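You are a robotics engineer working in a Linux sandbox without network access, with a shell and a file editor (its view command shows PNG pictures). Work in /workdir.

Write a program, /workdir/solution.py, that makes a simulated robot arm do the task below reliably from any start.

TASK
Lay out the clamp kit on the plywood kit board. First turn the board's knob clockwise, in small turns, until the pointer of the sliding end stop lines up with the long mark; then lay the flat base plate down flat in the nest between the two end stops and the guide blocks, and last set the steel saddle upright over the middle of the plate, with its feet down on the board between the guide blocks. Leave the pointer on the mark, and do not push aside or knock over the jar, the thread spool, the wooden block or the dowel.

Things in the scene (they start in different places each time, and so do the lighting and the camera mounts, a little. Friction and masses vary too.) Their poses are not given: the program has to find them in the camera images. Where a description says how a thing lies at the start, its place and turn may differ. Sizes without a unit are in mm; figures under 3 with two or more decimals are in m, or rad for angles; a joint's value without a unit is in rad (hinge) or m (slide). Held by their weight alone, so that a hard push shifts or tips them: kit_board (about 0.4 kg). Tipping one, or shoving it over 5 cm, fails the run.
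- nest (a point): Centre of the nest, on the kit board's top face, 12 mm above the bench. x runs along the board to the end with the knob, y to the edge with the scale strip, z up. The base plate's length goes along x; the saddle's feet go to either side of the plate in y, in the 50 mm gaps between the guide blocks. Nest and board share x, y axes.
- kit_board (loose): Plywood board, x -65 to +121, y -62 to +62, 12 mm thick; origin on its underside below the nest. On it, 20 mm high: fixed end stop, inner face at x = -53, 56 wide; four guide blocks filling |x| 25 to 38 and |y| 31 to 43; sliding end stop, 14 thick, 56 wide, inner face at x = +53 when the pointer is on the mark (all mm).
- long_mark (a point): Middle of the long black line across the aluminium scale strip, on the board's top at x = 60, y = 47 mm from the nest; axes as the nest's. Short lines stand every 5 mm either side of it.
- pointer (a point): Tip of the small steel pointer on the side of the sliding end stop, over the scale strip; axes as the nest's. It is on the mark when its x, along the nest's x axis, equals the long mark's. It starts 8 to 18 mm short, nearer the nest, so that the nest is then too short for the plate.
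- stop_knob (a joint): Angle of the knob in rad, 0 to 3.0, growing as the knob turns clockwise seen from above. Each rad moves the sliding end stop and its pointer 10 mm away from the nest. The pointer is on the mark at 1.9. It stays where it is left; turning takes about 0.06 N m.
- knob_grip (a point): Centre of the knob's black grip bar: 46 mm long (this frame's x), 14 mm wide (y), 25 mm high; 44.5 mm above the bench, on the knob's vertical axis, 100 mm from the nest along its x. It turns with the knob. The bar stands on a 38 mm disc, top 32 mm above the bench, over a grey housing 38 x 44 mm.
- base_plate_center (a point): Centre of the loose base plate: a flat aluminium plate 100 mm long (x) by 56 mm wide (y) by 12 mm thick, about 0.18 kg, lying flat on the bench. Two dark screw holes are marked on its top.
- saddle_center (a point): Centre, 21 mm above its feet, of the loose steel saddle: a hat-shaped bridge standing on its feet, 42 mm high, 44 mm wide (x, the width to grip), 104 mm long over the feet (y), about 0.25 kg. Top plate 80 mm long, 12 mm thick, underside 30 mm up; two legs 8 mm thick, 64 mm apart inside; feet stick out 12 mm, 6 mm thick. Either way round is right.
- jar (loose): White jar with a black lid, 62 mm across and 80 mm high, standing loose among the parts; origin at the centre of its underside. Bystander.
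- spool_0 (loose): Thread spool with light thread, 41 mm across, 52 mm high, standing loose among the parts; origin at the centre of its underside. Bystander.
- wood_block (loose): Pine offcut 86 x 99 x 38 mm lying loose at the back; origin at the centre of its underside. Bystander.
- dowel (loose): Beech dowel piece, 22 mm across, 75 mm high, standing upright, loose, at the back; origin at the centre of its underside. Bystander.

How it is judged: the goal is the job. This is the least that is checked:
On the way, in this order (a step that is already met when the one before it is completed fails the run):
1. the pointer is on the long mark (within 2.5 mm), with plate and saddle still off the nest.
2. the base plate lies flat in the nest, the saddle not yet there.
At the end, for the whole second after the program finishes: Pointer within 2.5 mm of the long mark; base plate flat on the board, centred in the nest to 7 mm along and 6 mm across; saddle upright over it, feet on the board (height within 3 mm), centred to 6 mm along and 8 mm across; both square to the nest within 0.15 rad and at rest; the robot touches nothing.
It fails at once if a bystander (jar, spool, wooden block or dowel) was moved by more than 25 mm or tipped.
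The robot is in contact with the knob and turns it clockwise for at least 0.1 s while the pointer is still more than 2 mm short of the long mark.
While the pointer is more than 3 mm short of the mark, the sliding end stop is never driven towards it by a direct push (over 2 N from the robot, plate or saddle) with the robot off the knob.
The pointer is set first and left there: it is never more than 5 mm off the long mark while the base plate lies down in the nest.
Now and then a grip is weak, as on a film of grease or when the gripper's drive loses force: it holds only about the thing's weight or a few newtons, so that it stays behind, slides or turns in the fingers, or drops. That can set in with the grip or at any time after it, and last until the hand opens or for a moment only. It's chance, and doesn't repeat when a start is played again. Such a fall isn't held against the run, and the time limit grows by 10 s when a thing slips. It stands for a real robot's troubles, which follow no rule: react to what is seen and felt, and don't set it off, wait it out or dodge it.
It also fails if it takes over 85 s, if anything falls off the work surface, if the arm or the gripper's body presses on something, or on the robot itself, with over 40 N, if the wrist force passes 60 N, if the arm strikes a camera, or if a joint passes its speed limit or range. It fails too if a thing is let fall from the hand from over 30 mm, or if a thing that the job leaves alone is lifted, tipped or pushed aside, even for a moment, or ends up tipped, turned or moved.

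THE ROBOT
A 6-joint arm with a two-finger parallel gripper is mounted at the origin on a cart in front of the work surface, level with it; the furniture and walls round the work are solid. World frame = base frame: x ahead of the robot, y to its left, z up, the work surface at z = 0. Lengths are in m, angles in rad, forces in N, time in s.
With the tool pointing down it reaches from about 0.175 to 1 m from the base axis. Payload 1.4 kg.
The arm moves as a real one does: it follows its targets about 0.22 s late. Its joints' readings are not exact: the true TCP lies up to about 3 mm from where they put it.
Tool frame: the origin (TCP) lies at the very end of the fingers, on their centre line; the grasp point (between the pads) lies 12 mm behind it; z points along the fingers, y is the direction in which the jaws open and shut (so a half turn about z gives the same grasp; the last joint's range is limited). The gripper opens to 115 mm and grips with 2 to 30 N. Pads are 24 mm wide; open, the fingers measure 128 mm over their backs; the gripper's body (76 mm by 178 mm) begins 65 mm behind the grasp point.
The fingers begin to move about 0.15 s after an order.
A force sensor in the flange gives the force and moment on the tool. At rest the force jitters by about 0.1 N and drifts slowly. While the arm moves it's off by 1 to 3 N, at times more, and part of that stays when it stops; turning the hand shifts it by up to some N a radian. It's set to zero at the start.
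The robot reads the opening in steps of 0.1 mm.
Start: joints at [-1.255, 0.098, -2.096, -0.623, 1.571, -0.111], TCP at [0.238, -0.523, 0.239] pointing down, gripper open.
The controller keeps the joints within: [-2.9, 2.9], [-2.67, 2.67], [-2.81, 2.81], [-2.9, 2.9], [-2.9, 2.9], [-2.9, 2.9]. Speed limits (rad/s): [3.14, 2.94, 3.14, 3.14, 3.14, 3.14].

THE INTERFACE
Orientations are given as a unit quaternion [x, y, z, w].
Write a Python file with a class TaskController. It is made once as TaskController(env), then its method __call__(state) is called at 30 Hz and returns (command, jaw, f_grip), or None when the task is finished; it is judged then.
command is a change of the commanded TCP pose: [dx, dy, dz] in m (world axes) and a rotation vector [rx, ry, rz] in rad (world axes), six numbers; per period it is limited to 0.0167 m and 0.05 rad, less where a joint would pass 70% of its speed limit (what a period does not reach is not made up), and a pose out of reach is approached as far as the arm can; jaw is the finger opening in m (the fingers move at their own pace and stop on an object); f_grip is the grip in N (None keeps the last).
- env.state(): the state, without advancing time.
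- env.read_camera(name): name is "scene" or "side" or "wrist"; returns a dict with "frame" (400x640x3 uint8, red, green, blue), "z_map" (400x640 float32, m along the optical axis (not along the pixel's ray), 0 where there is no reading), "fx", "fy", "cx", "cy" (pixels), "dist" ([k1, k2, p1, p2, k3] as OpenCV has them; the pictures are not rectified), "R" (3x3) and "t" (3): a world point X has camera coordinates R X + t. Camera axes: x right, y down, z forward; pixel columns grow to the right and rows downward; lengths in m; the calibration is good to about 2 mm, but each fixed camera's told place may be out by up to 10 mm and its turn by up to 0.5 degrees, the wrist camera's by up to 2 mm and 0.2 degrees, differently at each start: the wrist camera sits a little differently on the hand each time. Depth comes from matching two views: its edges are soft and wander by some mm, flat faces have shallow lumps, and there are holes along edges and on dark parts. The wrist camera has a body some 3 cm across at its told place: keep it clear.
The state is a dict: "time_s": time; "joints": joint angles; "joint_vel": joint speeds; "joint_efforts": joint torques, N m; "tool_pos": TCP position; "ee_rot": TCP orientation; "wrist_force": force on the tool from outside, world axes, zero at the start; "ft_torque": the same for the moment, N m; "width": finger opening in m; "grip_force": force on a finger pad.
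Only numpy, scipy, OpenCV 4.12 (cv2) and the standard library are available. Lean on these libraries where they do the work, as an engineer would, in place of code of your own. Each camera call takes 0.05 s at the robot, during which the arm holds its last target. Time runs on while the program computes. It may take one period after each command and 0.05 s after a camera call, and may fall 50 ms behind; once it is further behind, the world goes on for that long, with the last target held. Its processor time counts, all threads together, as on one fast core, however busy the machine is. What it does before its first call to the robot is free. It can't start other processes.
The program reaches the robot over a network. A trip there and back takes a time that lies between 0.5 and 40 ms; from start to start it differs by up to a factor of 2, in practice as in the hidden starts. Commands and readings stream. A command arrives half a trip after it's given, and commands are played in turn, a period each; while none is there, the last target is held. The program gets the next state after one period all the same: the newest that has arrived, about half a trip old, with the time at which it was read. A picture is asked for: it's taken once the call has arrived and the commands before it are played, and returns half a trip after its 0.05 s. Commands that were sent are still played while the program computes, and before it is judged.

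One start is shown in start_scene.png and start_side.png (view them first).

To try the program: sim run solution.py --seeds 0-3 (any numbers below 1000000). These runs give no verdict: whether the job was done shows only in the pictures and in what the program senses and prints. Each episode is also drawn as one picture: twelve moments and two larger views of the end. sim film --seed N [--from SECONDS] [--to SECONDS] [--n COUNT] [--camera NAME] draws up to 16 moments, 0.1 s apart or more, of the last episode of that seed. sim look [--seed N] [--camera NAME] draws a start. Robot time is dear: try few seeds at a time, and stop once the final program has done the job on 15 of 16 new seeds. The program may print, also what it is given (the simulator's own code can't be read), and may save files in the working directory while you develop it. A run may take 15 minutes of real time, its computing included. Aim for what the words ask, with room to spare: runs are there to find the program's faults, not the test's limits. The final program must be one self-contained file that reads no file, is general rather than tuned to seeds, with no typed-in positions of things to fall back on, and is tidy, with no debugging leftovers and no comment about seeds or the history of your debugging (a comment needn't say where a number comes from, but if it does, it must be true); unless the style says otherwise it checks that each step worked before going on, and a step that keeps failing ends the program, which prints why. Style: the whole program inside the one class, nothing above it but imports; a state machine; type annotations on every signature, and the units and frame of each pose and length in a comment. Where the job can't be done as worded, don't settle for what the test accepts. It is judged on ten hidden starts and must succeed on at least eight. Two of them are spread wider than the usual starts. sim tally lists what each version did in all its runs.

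View /workdir/start_scene.png

View /workdir/start_side.png

```bash
cd /workdir; ls -la; sim --help; sim run --help; sim look --help; sim film --help; nproc; python3 -c "import matplotlib; print(matplotlib.__version__)"; python3 --version
```

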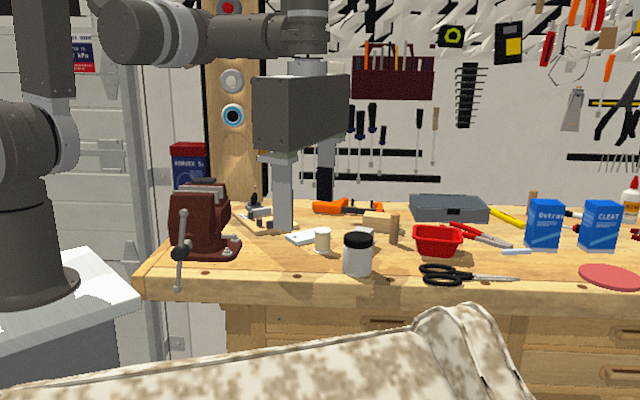

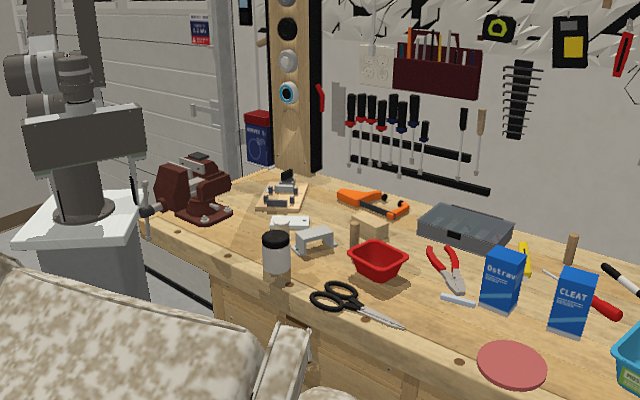

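```text
total 860
drwxr-xr-x  3 agent agent   4096 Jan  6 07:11 .
drwxr-xr-x 23 root  root    4096 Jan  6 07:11 ..
drwxr-xr-x  2 agent agent   4096 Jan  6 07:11 pics
-rw-r--r--  1 agent agent 466571 Jan  1  1970 start_scene.png
-rw-r--r--  1 agent agent 397821 Jan  1  1970 start_side.png
usage: sim [-h] {run,look,film,tally} ...

positional arguments:
  {run,look,film,tally}

options:
  -h, --help            show this help message and exit
usage: sim run [-h] [--seeds SEEDS] [--film] program

positional arguments:
  program

options:
  -h, --help     show this help message and exit
  --seeds SEEDS
  --film
usage: sim look [-h] [--seed SEED] [--camera CAMERA]

options:
  -h, --help       show this help message and exit
  --seed SEED
  --camera CAMERA
usage: sim film [-h] [--seed SEED] [--from START] [--to STOP] [--n N]
                [--camera CAMERA]

options:
  -h, --help       show this help message and exit
  --seed SEED
  --from START
  --to STOP
  --n N
  --camera CAMERA
4
Python 3.13.15
Traceback (most recent call last):
  File "<string>", line 1, in <module>
    import matplotlib; print(matplotlib.__version__)
    ^^^^^^^^^^^^^^^^^
ModuleNotFoundError: No module named 'matplotlib'
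```

```bash
cd /workdir; for s in 1 2 3 4 5 6; do sim look --seed $s --camera side; done; sim look --seed 1 --camera wrist; ls pics
```

```text
picture: /workdir/pics/look_1.png
picture: /workdir/pics/look_2.png
picture: /workdir/pics/look_3.png
picture: /workdir/pics/look_4.png
picture: /workdir/pics/look_5.png
picture: /workdir/pics/look_6.png
picture: /workdir/pics/look_7.png
look_1.png
look_2.png
look_3.png
look_4.png
look_5.png
look_6.png
look_7.png
```

```bash
cd /workdir; python3 -c "
import cv2,numpy as np
im=[cv2.imread(f'pics/look_{i}.png') for i in range(1,7)]
print(im[0].shape)
cv2.imwrite('m.png',np.vstack([np.hstack(im[i:i+2]) for i in (0,2,4)]))"
```

View /workdir/m.png

View /workdir/pics/look_7.png

```text
(400, 640, 3)
```

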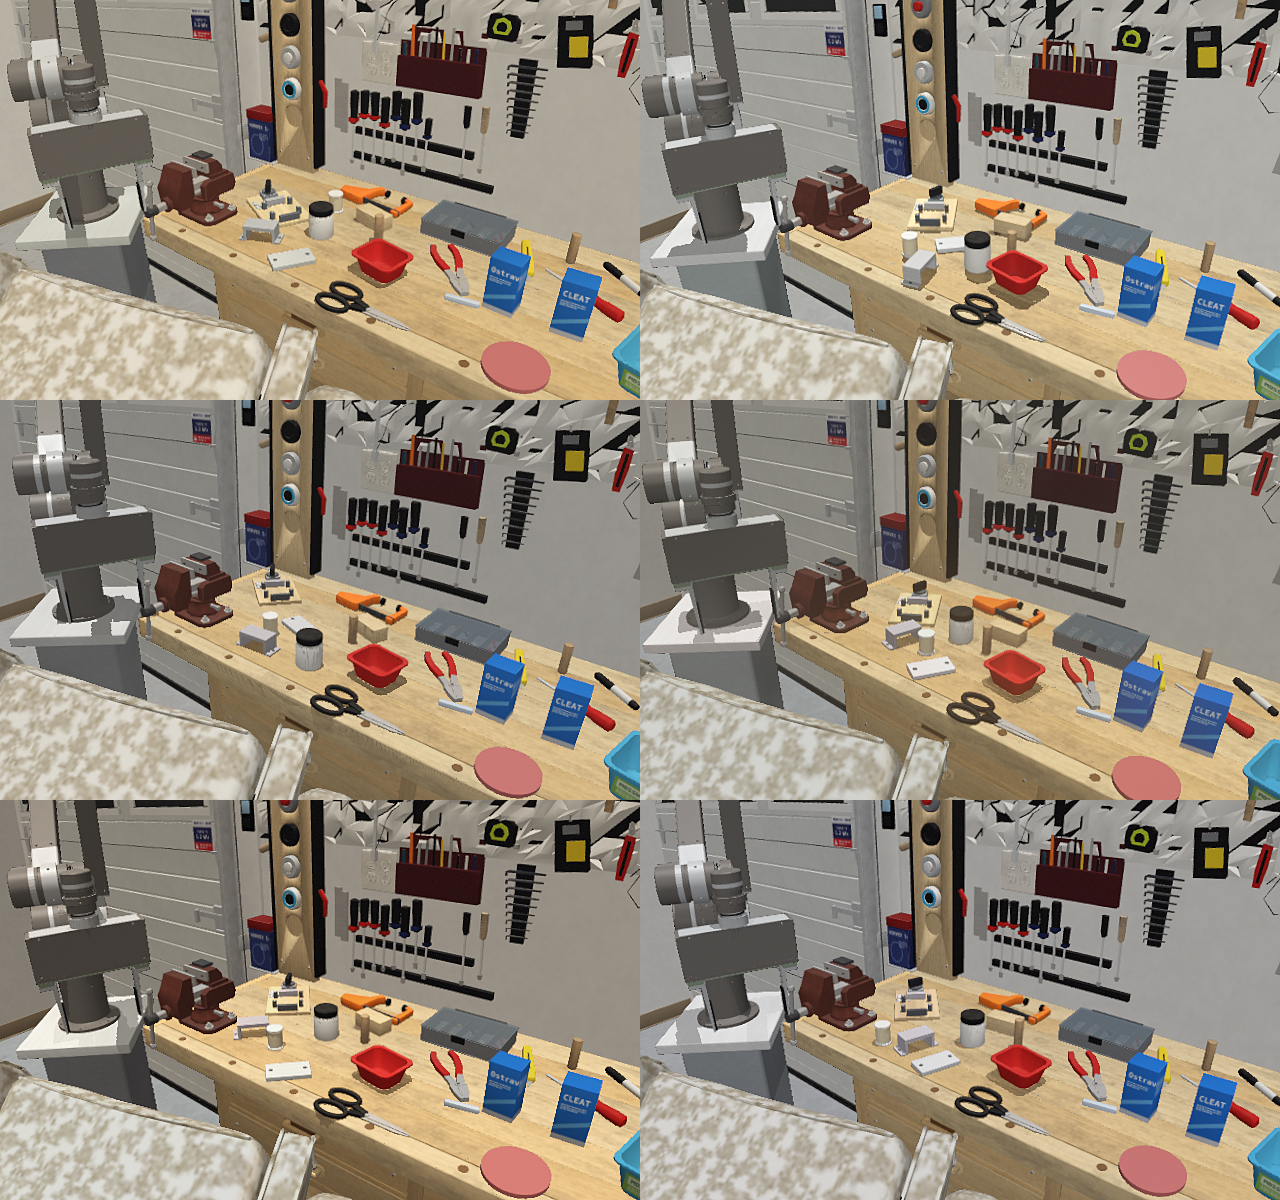

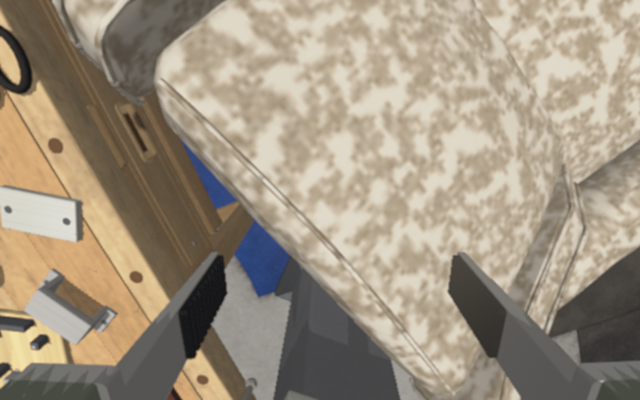

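```bash
cd /workdir; mkdir -p d; cat > p0.py <<'E'
import numpy as np, pickle
class TaskController:
    def __init__(s, env):
        s.env=env
    def __call__(s, st):
        d={n:s.env.read_camera(n) for n in ('scene','side','wrist')}
        d['st']=st
        pickle.dump(d,open('d/p0.pkl','wb'))
        print(st)
        for n in ('scene','side','wrist'):
            c=d[n]; print(n,{k:v for k,v in c.items() if k not in('frame','z_map')}, -np.array(c['R']).T@c['t'])
        return None
E
sim run p0.py --seeds 1; ls d
```

```text
seed 1: ran (1.58 s, 0.05 s of it while the program computed)
  peaks (forces smoothed over 0.04 s; joint_speed as a share of its limit): {'wrist_N': 0.02, 'joint_speed': 0.0}
  printed:
    {'time_s': 0.0, 'joints': array([-1.2553997 ,  0.09858743, -2.09715379, -0.62242178,  1.57080045,
           -0.11139901]), 'joint_vel': array([-2.39021171e-04,  1.20719451e-04, -5.29599855e-04,  3.41828498e-05,
            5.88201642e-04,  2.05513630e-04]), 'joint_efforts': array([ 7.96995477e-03, -1.76833162e+01,  1.40892375e+01, -2.28483942e+00,
            8.78237072e-03,  8.85102472e-03]), 'tool_pos': array([ 0.23777956, -0.52267314,  0.23729801]), 'ee_rot': array([ 8.40819170e-01, -5.41314633e-01, -9.76948200e-04, -7.98188401e-04]), 'wrist_force': array([0., 0., 0.]), 'ft_torque': array([0.00927414, 0.00618241, 0.0034946 ]), 'grip_force': 0.0, 'width': 0.11512800000000001}
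    scene {'fx': 456.13509590109186, 'fy': 456.13509590109186, 'cx': 315.89826349375045, 'cy': 204.90486017396606, 'dist': array([0.00188905, 0.        , 0.        , 0.        , 0.        ]), 'R': array([[ 0.7362319 , -0.67671744, -0.00401059],
           [-0.19104388, -0.20215271, -0.9605397 ],
           [ 0.64920322,  0.70794617, -0.27811401]]), 't': array([-0.54572806,  0.16326034,  0.84165933])} [-0.11343565 -0.93214967  0.38870659]
    side {'fx': 494.73330898099704, 'fy': 494.73330898099704, 'cx': 316.2889580491322, 'cy': 198.13196971195399, 'dist': array([-0.11734506,  0.        ,  0.        ,  0.        ,  0.        ]), 'R': array([[ 0.99290363, -0.11836426, -0.01150109],
           [-0.06202328, -0.43290233, -0.89930456],
           [ 0.10146667,  0.8936361 , -0.43717164]]), 't': array([-0.65055045,  0.02893426,  1.36114023])} [ 0.50961814 -1.28084025  0.61359058]
    wrist {'fx': 328.3263995861541, 'fy': 328.3263995861541, 'cx': 325.81987901708135, 'cy': 205.8686822295368, 'dist': array([-0.04130831,  0.        ,  0.        ,  0.        ,  0.        ]), 'R': array([[-9.10025304e-01, -4.14552266e-01, -6.03260835e-04],
           [-3.94340272e-01,  8.65205243e-01,  3.09702499e-01],
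           [-1.27865928e-01,  2.82075001e-01, -9.50833318e-01]]), 't': array([0.00546141, 0.5066625 , 0.57175109])} [ 0.27787493 -0.5973797   0.38672864]
1 run
p0.pkl
```

```bash
cd /workdir; cat > u.py <<'E'
import numpy as np, cv2, pickle
from scipy.spatial.transform import Rotation as Rot
def cloud(c):
    K=np.array([[c['fx'],0,c['cx']],[0,c['fy'],c['cy']],[0,0,1]])
    u,v=np.meshgrid(np.arange(640.),np.arange(400.))
    n=cv2.undistortPoints(np.stack([u,v],-1).reshape(-1,1,2),K,np.array(c['dist'])).reshape(400,640,2)
    z=c['z_map']
    P=np.dstack([n*z[...,None],z])
    return (P-c['t'])@np.array(c['R']), z>0
def ortho(cs,x0=0,x1=1.0,y0=-.6,y1=.5,res=.002,zmax=.15):
    W=int((x1-x0)/res);H=int((y1-y0)/res)
    im=np.zeros((H,W,3),np.uint8);hm=np.full((H,W),-1.)
    for c in cs:
        P,ok=cloud(c); ok&=(P[...,2]<.8)
        p=P[ok];col=c['frame'][ok][:,::-1]
        o=np.argsort(p[:,2]);p=p[o];col=col[o]
        i=((y1-p[:,1])/res).astype(int);j=((p[:,0]-x0)/res).astype(int)
        k=(i>=0)&(i<H)&(j>=0)&(j<W)
        im[i[k],j[k]]=col[k];hm[i[k],j[k]]=p[k,2]
    h=cv2.applyColorMap(np.clip((hm+.01)/zmax*255,0,255).astype(np.uint8),cv2.COLORMAP_JET);h[hm==-1]=0
    for a in (im,h):
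        for x in np.arange(np.ceil(x0*10)/10,x1,.1): cv2.putText(a,f'{x:.1f}',(int((x-x0)/res),12),0,.4,(255,255,255)); a[::6,int((x-x0)/res)]=255
        for y in np.arange(np.ceil(y0*10)/10+.1,y1,.1): cv2.putText(a,f'{y:.1f}',(0,int((y1-y)/res)),0,.4,(255,255,255)); a[int((y1-y)/res),::6]=255
    return np.hstack([im,h])
E
python3 -c "
from u import *
d=pickle.load(open('d/p0.pkl','rb'))
cv2.imwrite('m.png',ortho([d['scene'],d['side']],0,1.2,-.6,.6,.0018,.3))
R=Rot.from_quat(d['st']['ee_rot']).as_matrix();c=d['wrist']
print(R);print(R.T@(-c['R'].T@c['t']-d['st']['tool_pos']));print(R.T@c['R'].T)
"
```

View /workdir/m.png

```text
[[ 4.13955027e-01 -9.10297000e-01 -7.78731427e-04]
 [-9.10293881e-01 -4.13955662e-01  2.39993693e-03]
 [-2.50701567e-03 -2.84591505e-04 -9.99996817e-01]]
[ 0.08422798 -0.00561601 -0.14964067]
[[ 6.56354060e-04 -9.51606606e-01 -3.07318137e-01]
 [ 9.99999734e-01  7.22018513e-04 -9.99736019e-05]
 [ 3.17024925e-04 -3.07317990e-01  9.51606827e-01]]
```

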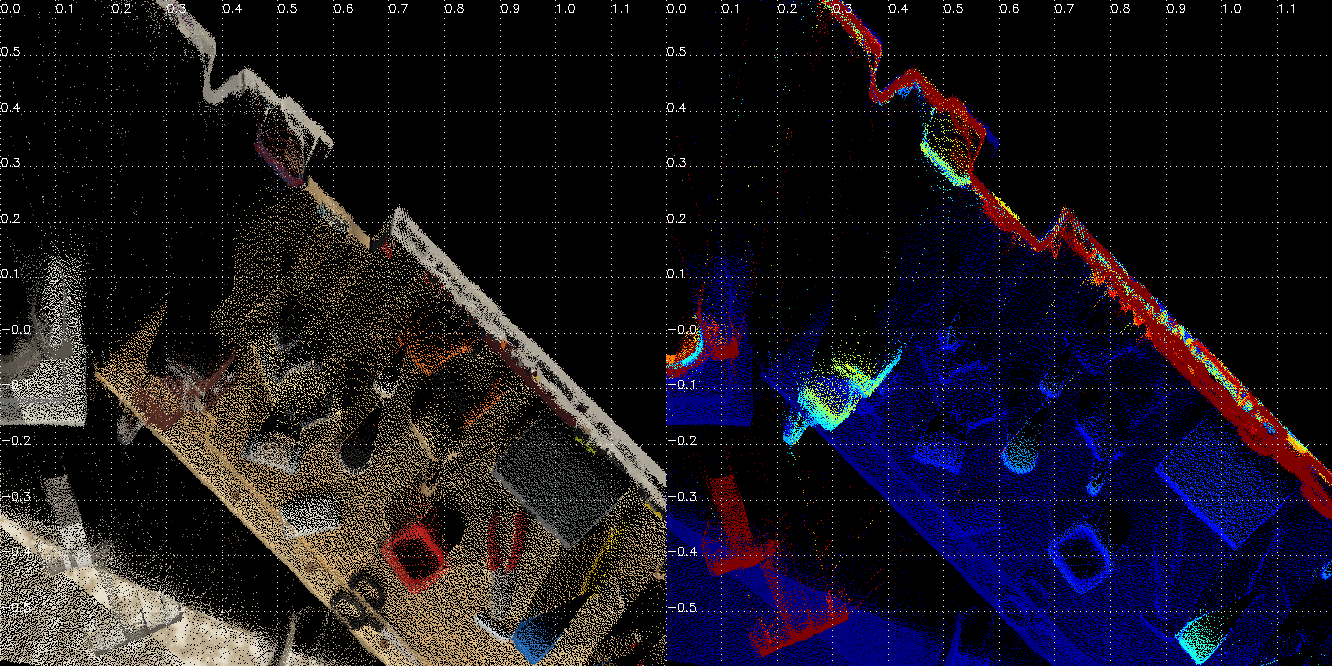

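```bash
cd /workdir; cat > p1.py <<'E'
import numpy as np, pickle, time
from scipy.spatial.transform import Rotation as Rot
def down(yaw): return Rot.from_euler('z',yaw)*Rot.from_euler('x',np.pi)
class TaskController:
    def __init__(s, env):
        s.env=env; s.st=env.state(); s.p=np.array(s.st['tool_pos']); s.r=Rot.from_quat(s.st['ee_rot']); s.g=s.run(); s.jaw=.115; s.log=[]; s.pics=[]
    def __call__(s, st):
        s.st=st; s.log.append((st,s.p.copy()))
        return next(s.g,None)
    def move(s,p,r,v=.35):
        p0,r0=s.p.copy(),s.r; d=np.array(p)-p0; w=(r*r0.inv()).as_rotvec()
        n=int(30*max(np.linalg.norm(d)/v*1.57,np.linalg.norm(w)/1.2*1.57,.5))
        for i in range(1,n+1):
            a=.5-.5*np.cos(np.pi*i/n); q=p0+a*d; rr=Rot.from_rotvec(a*w)*r0
            c=np.r_[q-s.p,(rr*s.r.inv()).as_rotvec()]; s.p,s.r=q,rr
            yield c,s.jaw,None
        for i in range(15): yield np.zeros(6),s.jaw,None
        print(round(s.st['time_s'],2),(s.st['tool_pos']-s.p).round(4),(Rot.from_quat(s.st['ee_rot'])*s.r.inv()).as_rotvec().round(4),s.st['joints'].round(2),s.st['wrist_force'].round(2))
    def snap(s,n='wrist'):
        c=s.env.read_camera(n); c['st']=s.st; s.pics.append(c)
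    def run(s):
        s.snap('side');s.snap('scene')
        yield from s.move([.52,-.25,.25],down(0)); s.snap()
        yield from s.move([.50,-.02,.25],down(0)); s.snap(); s.snap('side'); s.snap('scene')
        yield from s.move([.50,.0,.13],down(0)); s.snap()
        yield from s.move([.54,-.24,.13],down(0)); s.snap()
        f=f'd/p1_{time.time_ns()%10**9}.pkl';pickle.dump((s.pics,s.log),open(f,'wb'));print(f)
E
sim run p1.py --seeds 3
```

```text
seed 3: ran (8.27 s)
  peaks (forces smoothed over 0.04 s; joint_speed as a share of its limit): {'wrist_N': 1.13, 'joint_speed': 0.28}
  printed:
    2.37 [-0.0004 -0.0014  0.0014] [-0.0005 -0.0028 -0.0017] [-0.56  0.08 -2.08 -0.59  1.57 -0.56] [-1.23 -0.2  -0.4 ]
    3.98 [ 0.0004 -0.0018  0.0012] [-0.0002 -0.0027 -0.0011] [-0.17 -0.09 -2.26 -0.59  1.57 -0.17] [-1.42 -0.06 -0.19]
    5.23 [ 0.0012 -0.0011  0.0039] [-0.0008 -0.0064 -0.0001] [-0.13  0.16 -2.36 -0.96  1.57 -0.13] [-1.34  0.24 -0.77]
    6.88 [0.0002 0.0005 0.0016] [-0.0005 -0.003   0.0012] [-0.53  0.33 -2.14 -0.89  1.57 -0.53] [-1.56  0.16 -0.67]
    d/p1_225106464.pkl
seed 3 drawn, picture: /workdir/pics/film_2_3.png
1 run
```

```bash
cd /workdir; python3 -c "
from u import *
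p,l=pickle.load(open('d/p1_225106464.pkl','rb'))
rows=[]
for i in (2,3,6,7):
  c=p[i];P,ok=cloud(c);h=cv2.applyColorMap(np.clip((P[...,2]+.01)/.08*255,0,255).astype(np.uint8),cv2.COLORMAP_JET);h[~ok]=0
  rows.append(np.hstack([c['frame'][...,::-1],h]))
cv2.imwrite('m.png',np.vstack(rows))
cv2.imwrite('m2.png',np.hstack([p[4]['frame'][...,::-1],p[5]['frame'][...,::-1]]))
"
```

View /workdir/m.png

View /workdir/m2.png

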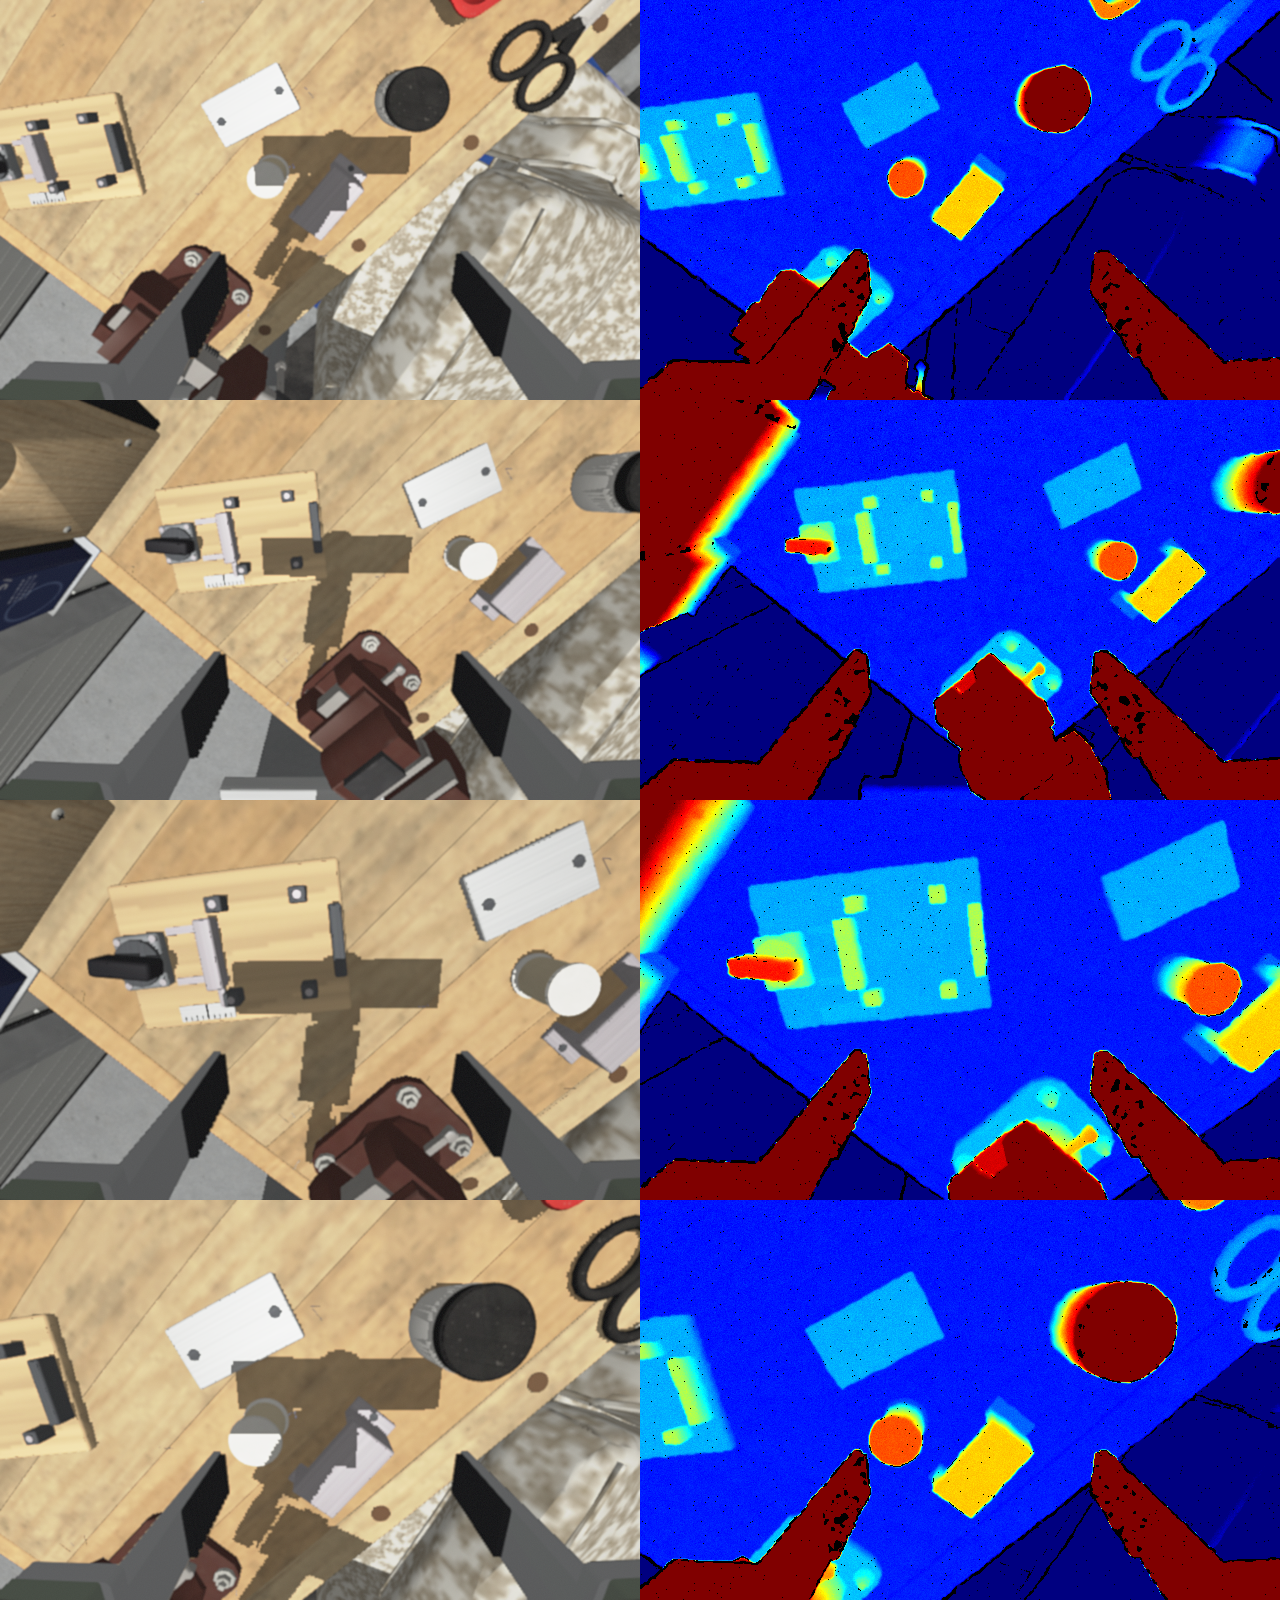

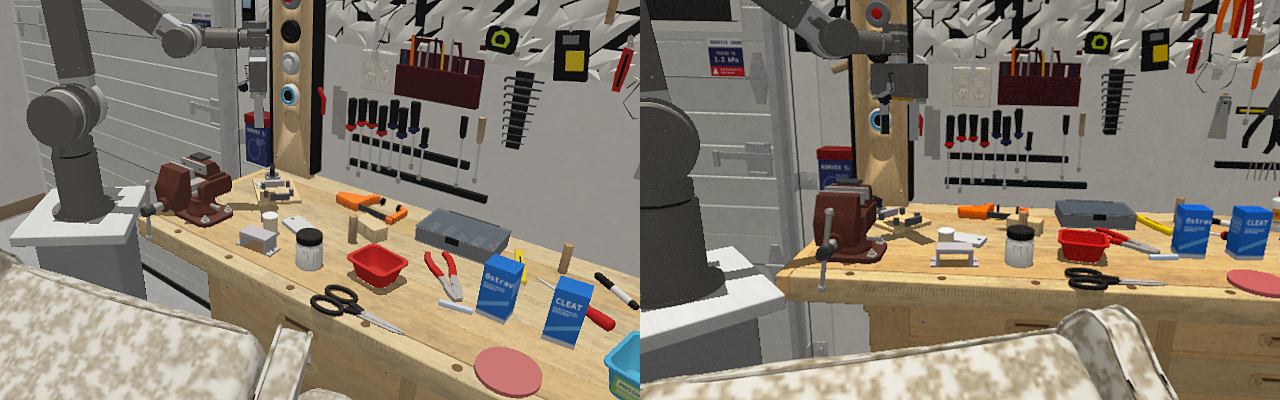

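```bash
cd /workdir; python3 -c "
from u import *
np.set_printoptions(suppress=True,linewidth=200,precision=1)
p,l=pickle.load(open('d/p1_225106464.pkl','rb'))
a=cv2.resize(p[6]['frame'][60:250,70:370,::-1],None,fx=4,fy=4,interpolation=cv2.INTER_CUBIC)
b=cv2.resize(p[3]['frame'][90:217,130:330,::-1],(1200,762),interpolation=cv2.INTER_CUBIC)
cv2.imwrite('m.png',np.vstack([a,b]))
for s,c in l[100:160:2]: print(round(s['time_s'],2),c*1000,(s['tool_pos']-c)*1000,s['wrist_force'])
for i in (2,3,6,7):
  c=p[i];R=Rot.from_quat(c['st']['ee_rot']).as_matrix();print(1000*R.T@(-c['R'].T@c['t']-c['st']['tool_pos']), Rot.from_matrix(R.T@c['R'].T).as_rotvec()*1000)
  P,ok=cloud(c);m=ok&(abs(P[...,2])<.005);q=P[m];A=np.c_[q[:,:2]-q[:,:2].mean(0),np.ones(len(q))];w=np.linalg.lstsq(A,q[:,2])[0];print('plane',w*1000,np.std(A@w-q[:,2])*1000)
c=p[2];P,ok=cloud(c);R=Rot.from_quat(c['st']['ee_rot']).as_matrix();T=(P[ok]-c['st']['tool_pos'])@R*1000;T=T[(T[:,2]<10)&(abs(T[:,0])<60)]
im=np.zeros((600,1500,3),np.uint8)
for x,y,z in T:
  cv2.circle(im,(int(500+4*y),int(500+4*z)),0,(255,255,255));cv2.circle(im,(int(1250+4*x),int(500+4*z)),0,(255,255,255))
im[500::40,::4]=128;im[500::-40,::4]=128;im[::4,20::40]=128
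cv2.imwrite('m2.png',im)
cv2.imwrite('m3.png',ortho([p[2],p[3],p[6]],.2,.9,-.5,.35,.0012,.2))
"
```

View /workdir/m.png

View /workdir/m2.png

View /workdir/m3.png

```text
3.54 [500. -20. 250.] [  2.2 -19.4   1.9] [-2.2  1.6 -0.4]
3.61 [500. -20. 250.] [  1.2 -10.7   1.9] [-1.9  0.6 -0.7]
3.67 [500. -20. 250.] [ 0.8 -5.8  1.8] [-1.8  0.1 -0.7]
3.74 [500. -20. 250.] [ 0.6 -3.5  1.6] [-1.   0.6  0. ]
3.81 [500. -20. 250.] [ 0.6 -2.5  1.5] [-1.   0.4 -0.4]
3.88 [500. -20. 250.] [ 0.5 -2.1  1.4] [-1.5 -0.1 -0.6]
3.94 [500. -20. 250.] [ 0.4 -1.9  1.3] [-1.7  0.3 -0.4]
4.23 [500.  -19.8 248.8] [ 0.3 -1.3  2.2] [-1.5 -0.  -0.1]
4.3 [500.  -18.3 239.9] [ 0.3 -2.7 11.2] [-1.3  0.2  0. ]
4.37 [500.  -15.6 223.3] [ 0.2 -5.3 27.6] [-1.6 -0.3 -0.1]
4.43 [500.  -12.  201.7] [ 1.  -8.4 47.9] [-1.8 -0.4  0.9]
4.5 [500.   -8.  178.3] [  2.2 -11.2  65.5] [-1.8 -0.   0.8]
4.57 [500.   -4.4 156.7] [  2.8 -12.7  74.8] [-1.4  0.5  1.3]
4.63 [500.   -1.7 140.1] [  3.  -12.6  73.5] [-2.3  0.4  0.3]
4.7 [500.   -0.2 131.2] [  2.5 -10.7  61.4] [-0.9  0.6  1.1]
4.77 [500.   0. 130.] [ 1.3 -7.6 41.4] [-2.2  0.3 -1.3]
4.83 [500.   0. 130.] [-0.2 -4.7 23.2] [-1.4  1.3 -2.4]
4.9 [500.   0. 130.] [-1.6 -2.8 10.6] [-2.1  0.5 -1.9]
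4.97 [500.   0. 130.] [-1.9 -1.7  4.1] [-1.8  0.3 -1.5]
5.03 [500.   0. 130.] [-1.1 -1.2  2.4] [-1.   0.1 -1.3]
5.1 [500.   0. 130.] [ 0.2 -1.1  3.1] [-1.1 -0.4 -0.2]
5.17 [500.   0. 130.] [ 1.  -1.1  3.7] [-1.3  0.1 -1. ]
5.23 [500.   0. 130.] [ 1.2 -1.1  3.9] [-1.3  0.2 -0.8]
5.38 [500.4  -2.3 130. ] [0.4 1.4 2.9] [-1.1 -0.2 -0.6]
5.45 [501.5  -9.1 130. ] [-0.9  8.2  2.3] [-1.   0.  -0.1]
5.52 [503.4 -20.2 130. ] [-2.9 19.   1.9] [-1.3  1.  -0.5]
5.58 [505.9 -35.1 130. ] [-5.4 31.6  1.3] [-1.2  0.9 -0.6]
5.65 [508.9 -53.3 130. ] [-7.7 44.1  1.1] [-1.   1.3 -0. ]
5.72 [512.3 -74.1 130. ] [-9.2 55.4  1.2] [-1.8  1.8  0.6]
5.78 [516.1 -96.6 130. ] [-10.4  64.9   1.4] [-1.2  0.1 -0.7]
[  84.3   -5.7 -149.7] [-245.  -245.3 1556. ]
plane [-0.7  0.2  1.9] 0.999033904801368
[  84.2   -5.7 -149.6] [-245.  -245.4 1556.2]
plane [ 0.4 -0.3  1.8] 0.9845515984957891
[  84.2   -5.6 -149.6] [-244.8 -245.1 1556.2]
plane [-0.5 -0.4  1.8] 0.7851722832339784
[  84.3   -5.5 -149.7] [-245.  -245.3 1556.2]
plane [-1.5 -0.2  1.9] 0.7699094420843642
```

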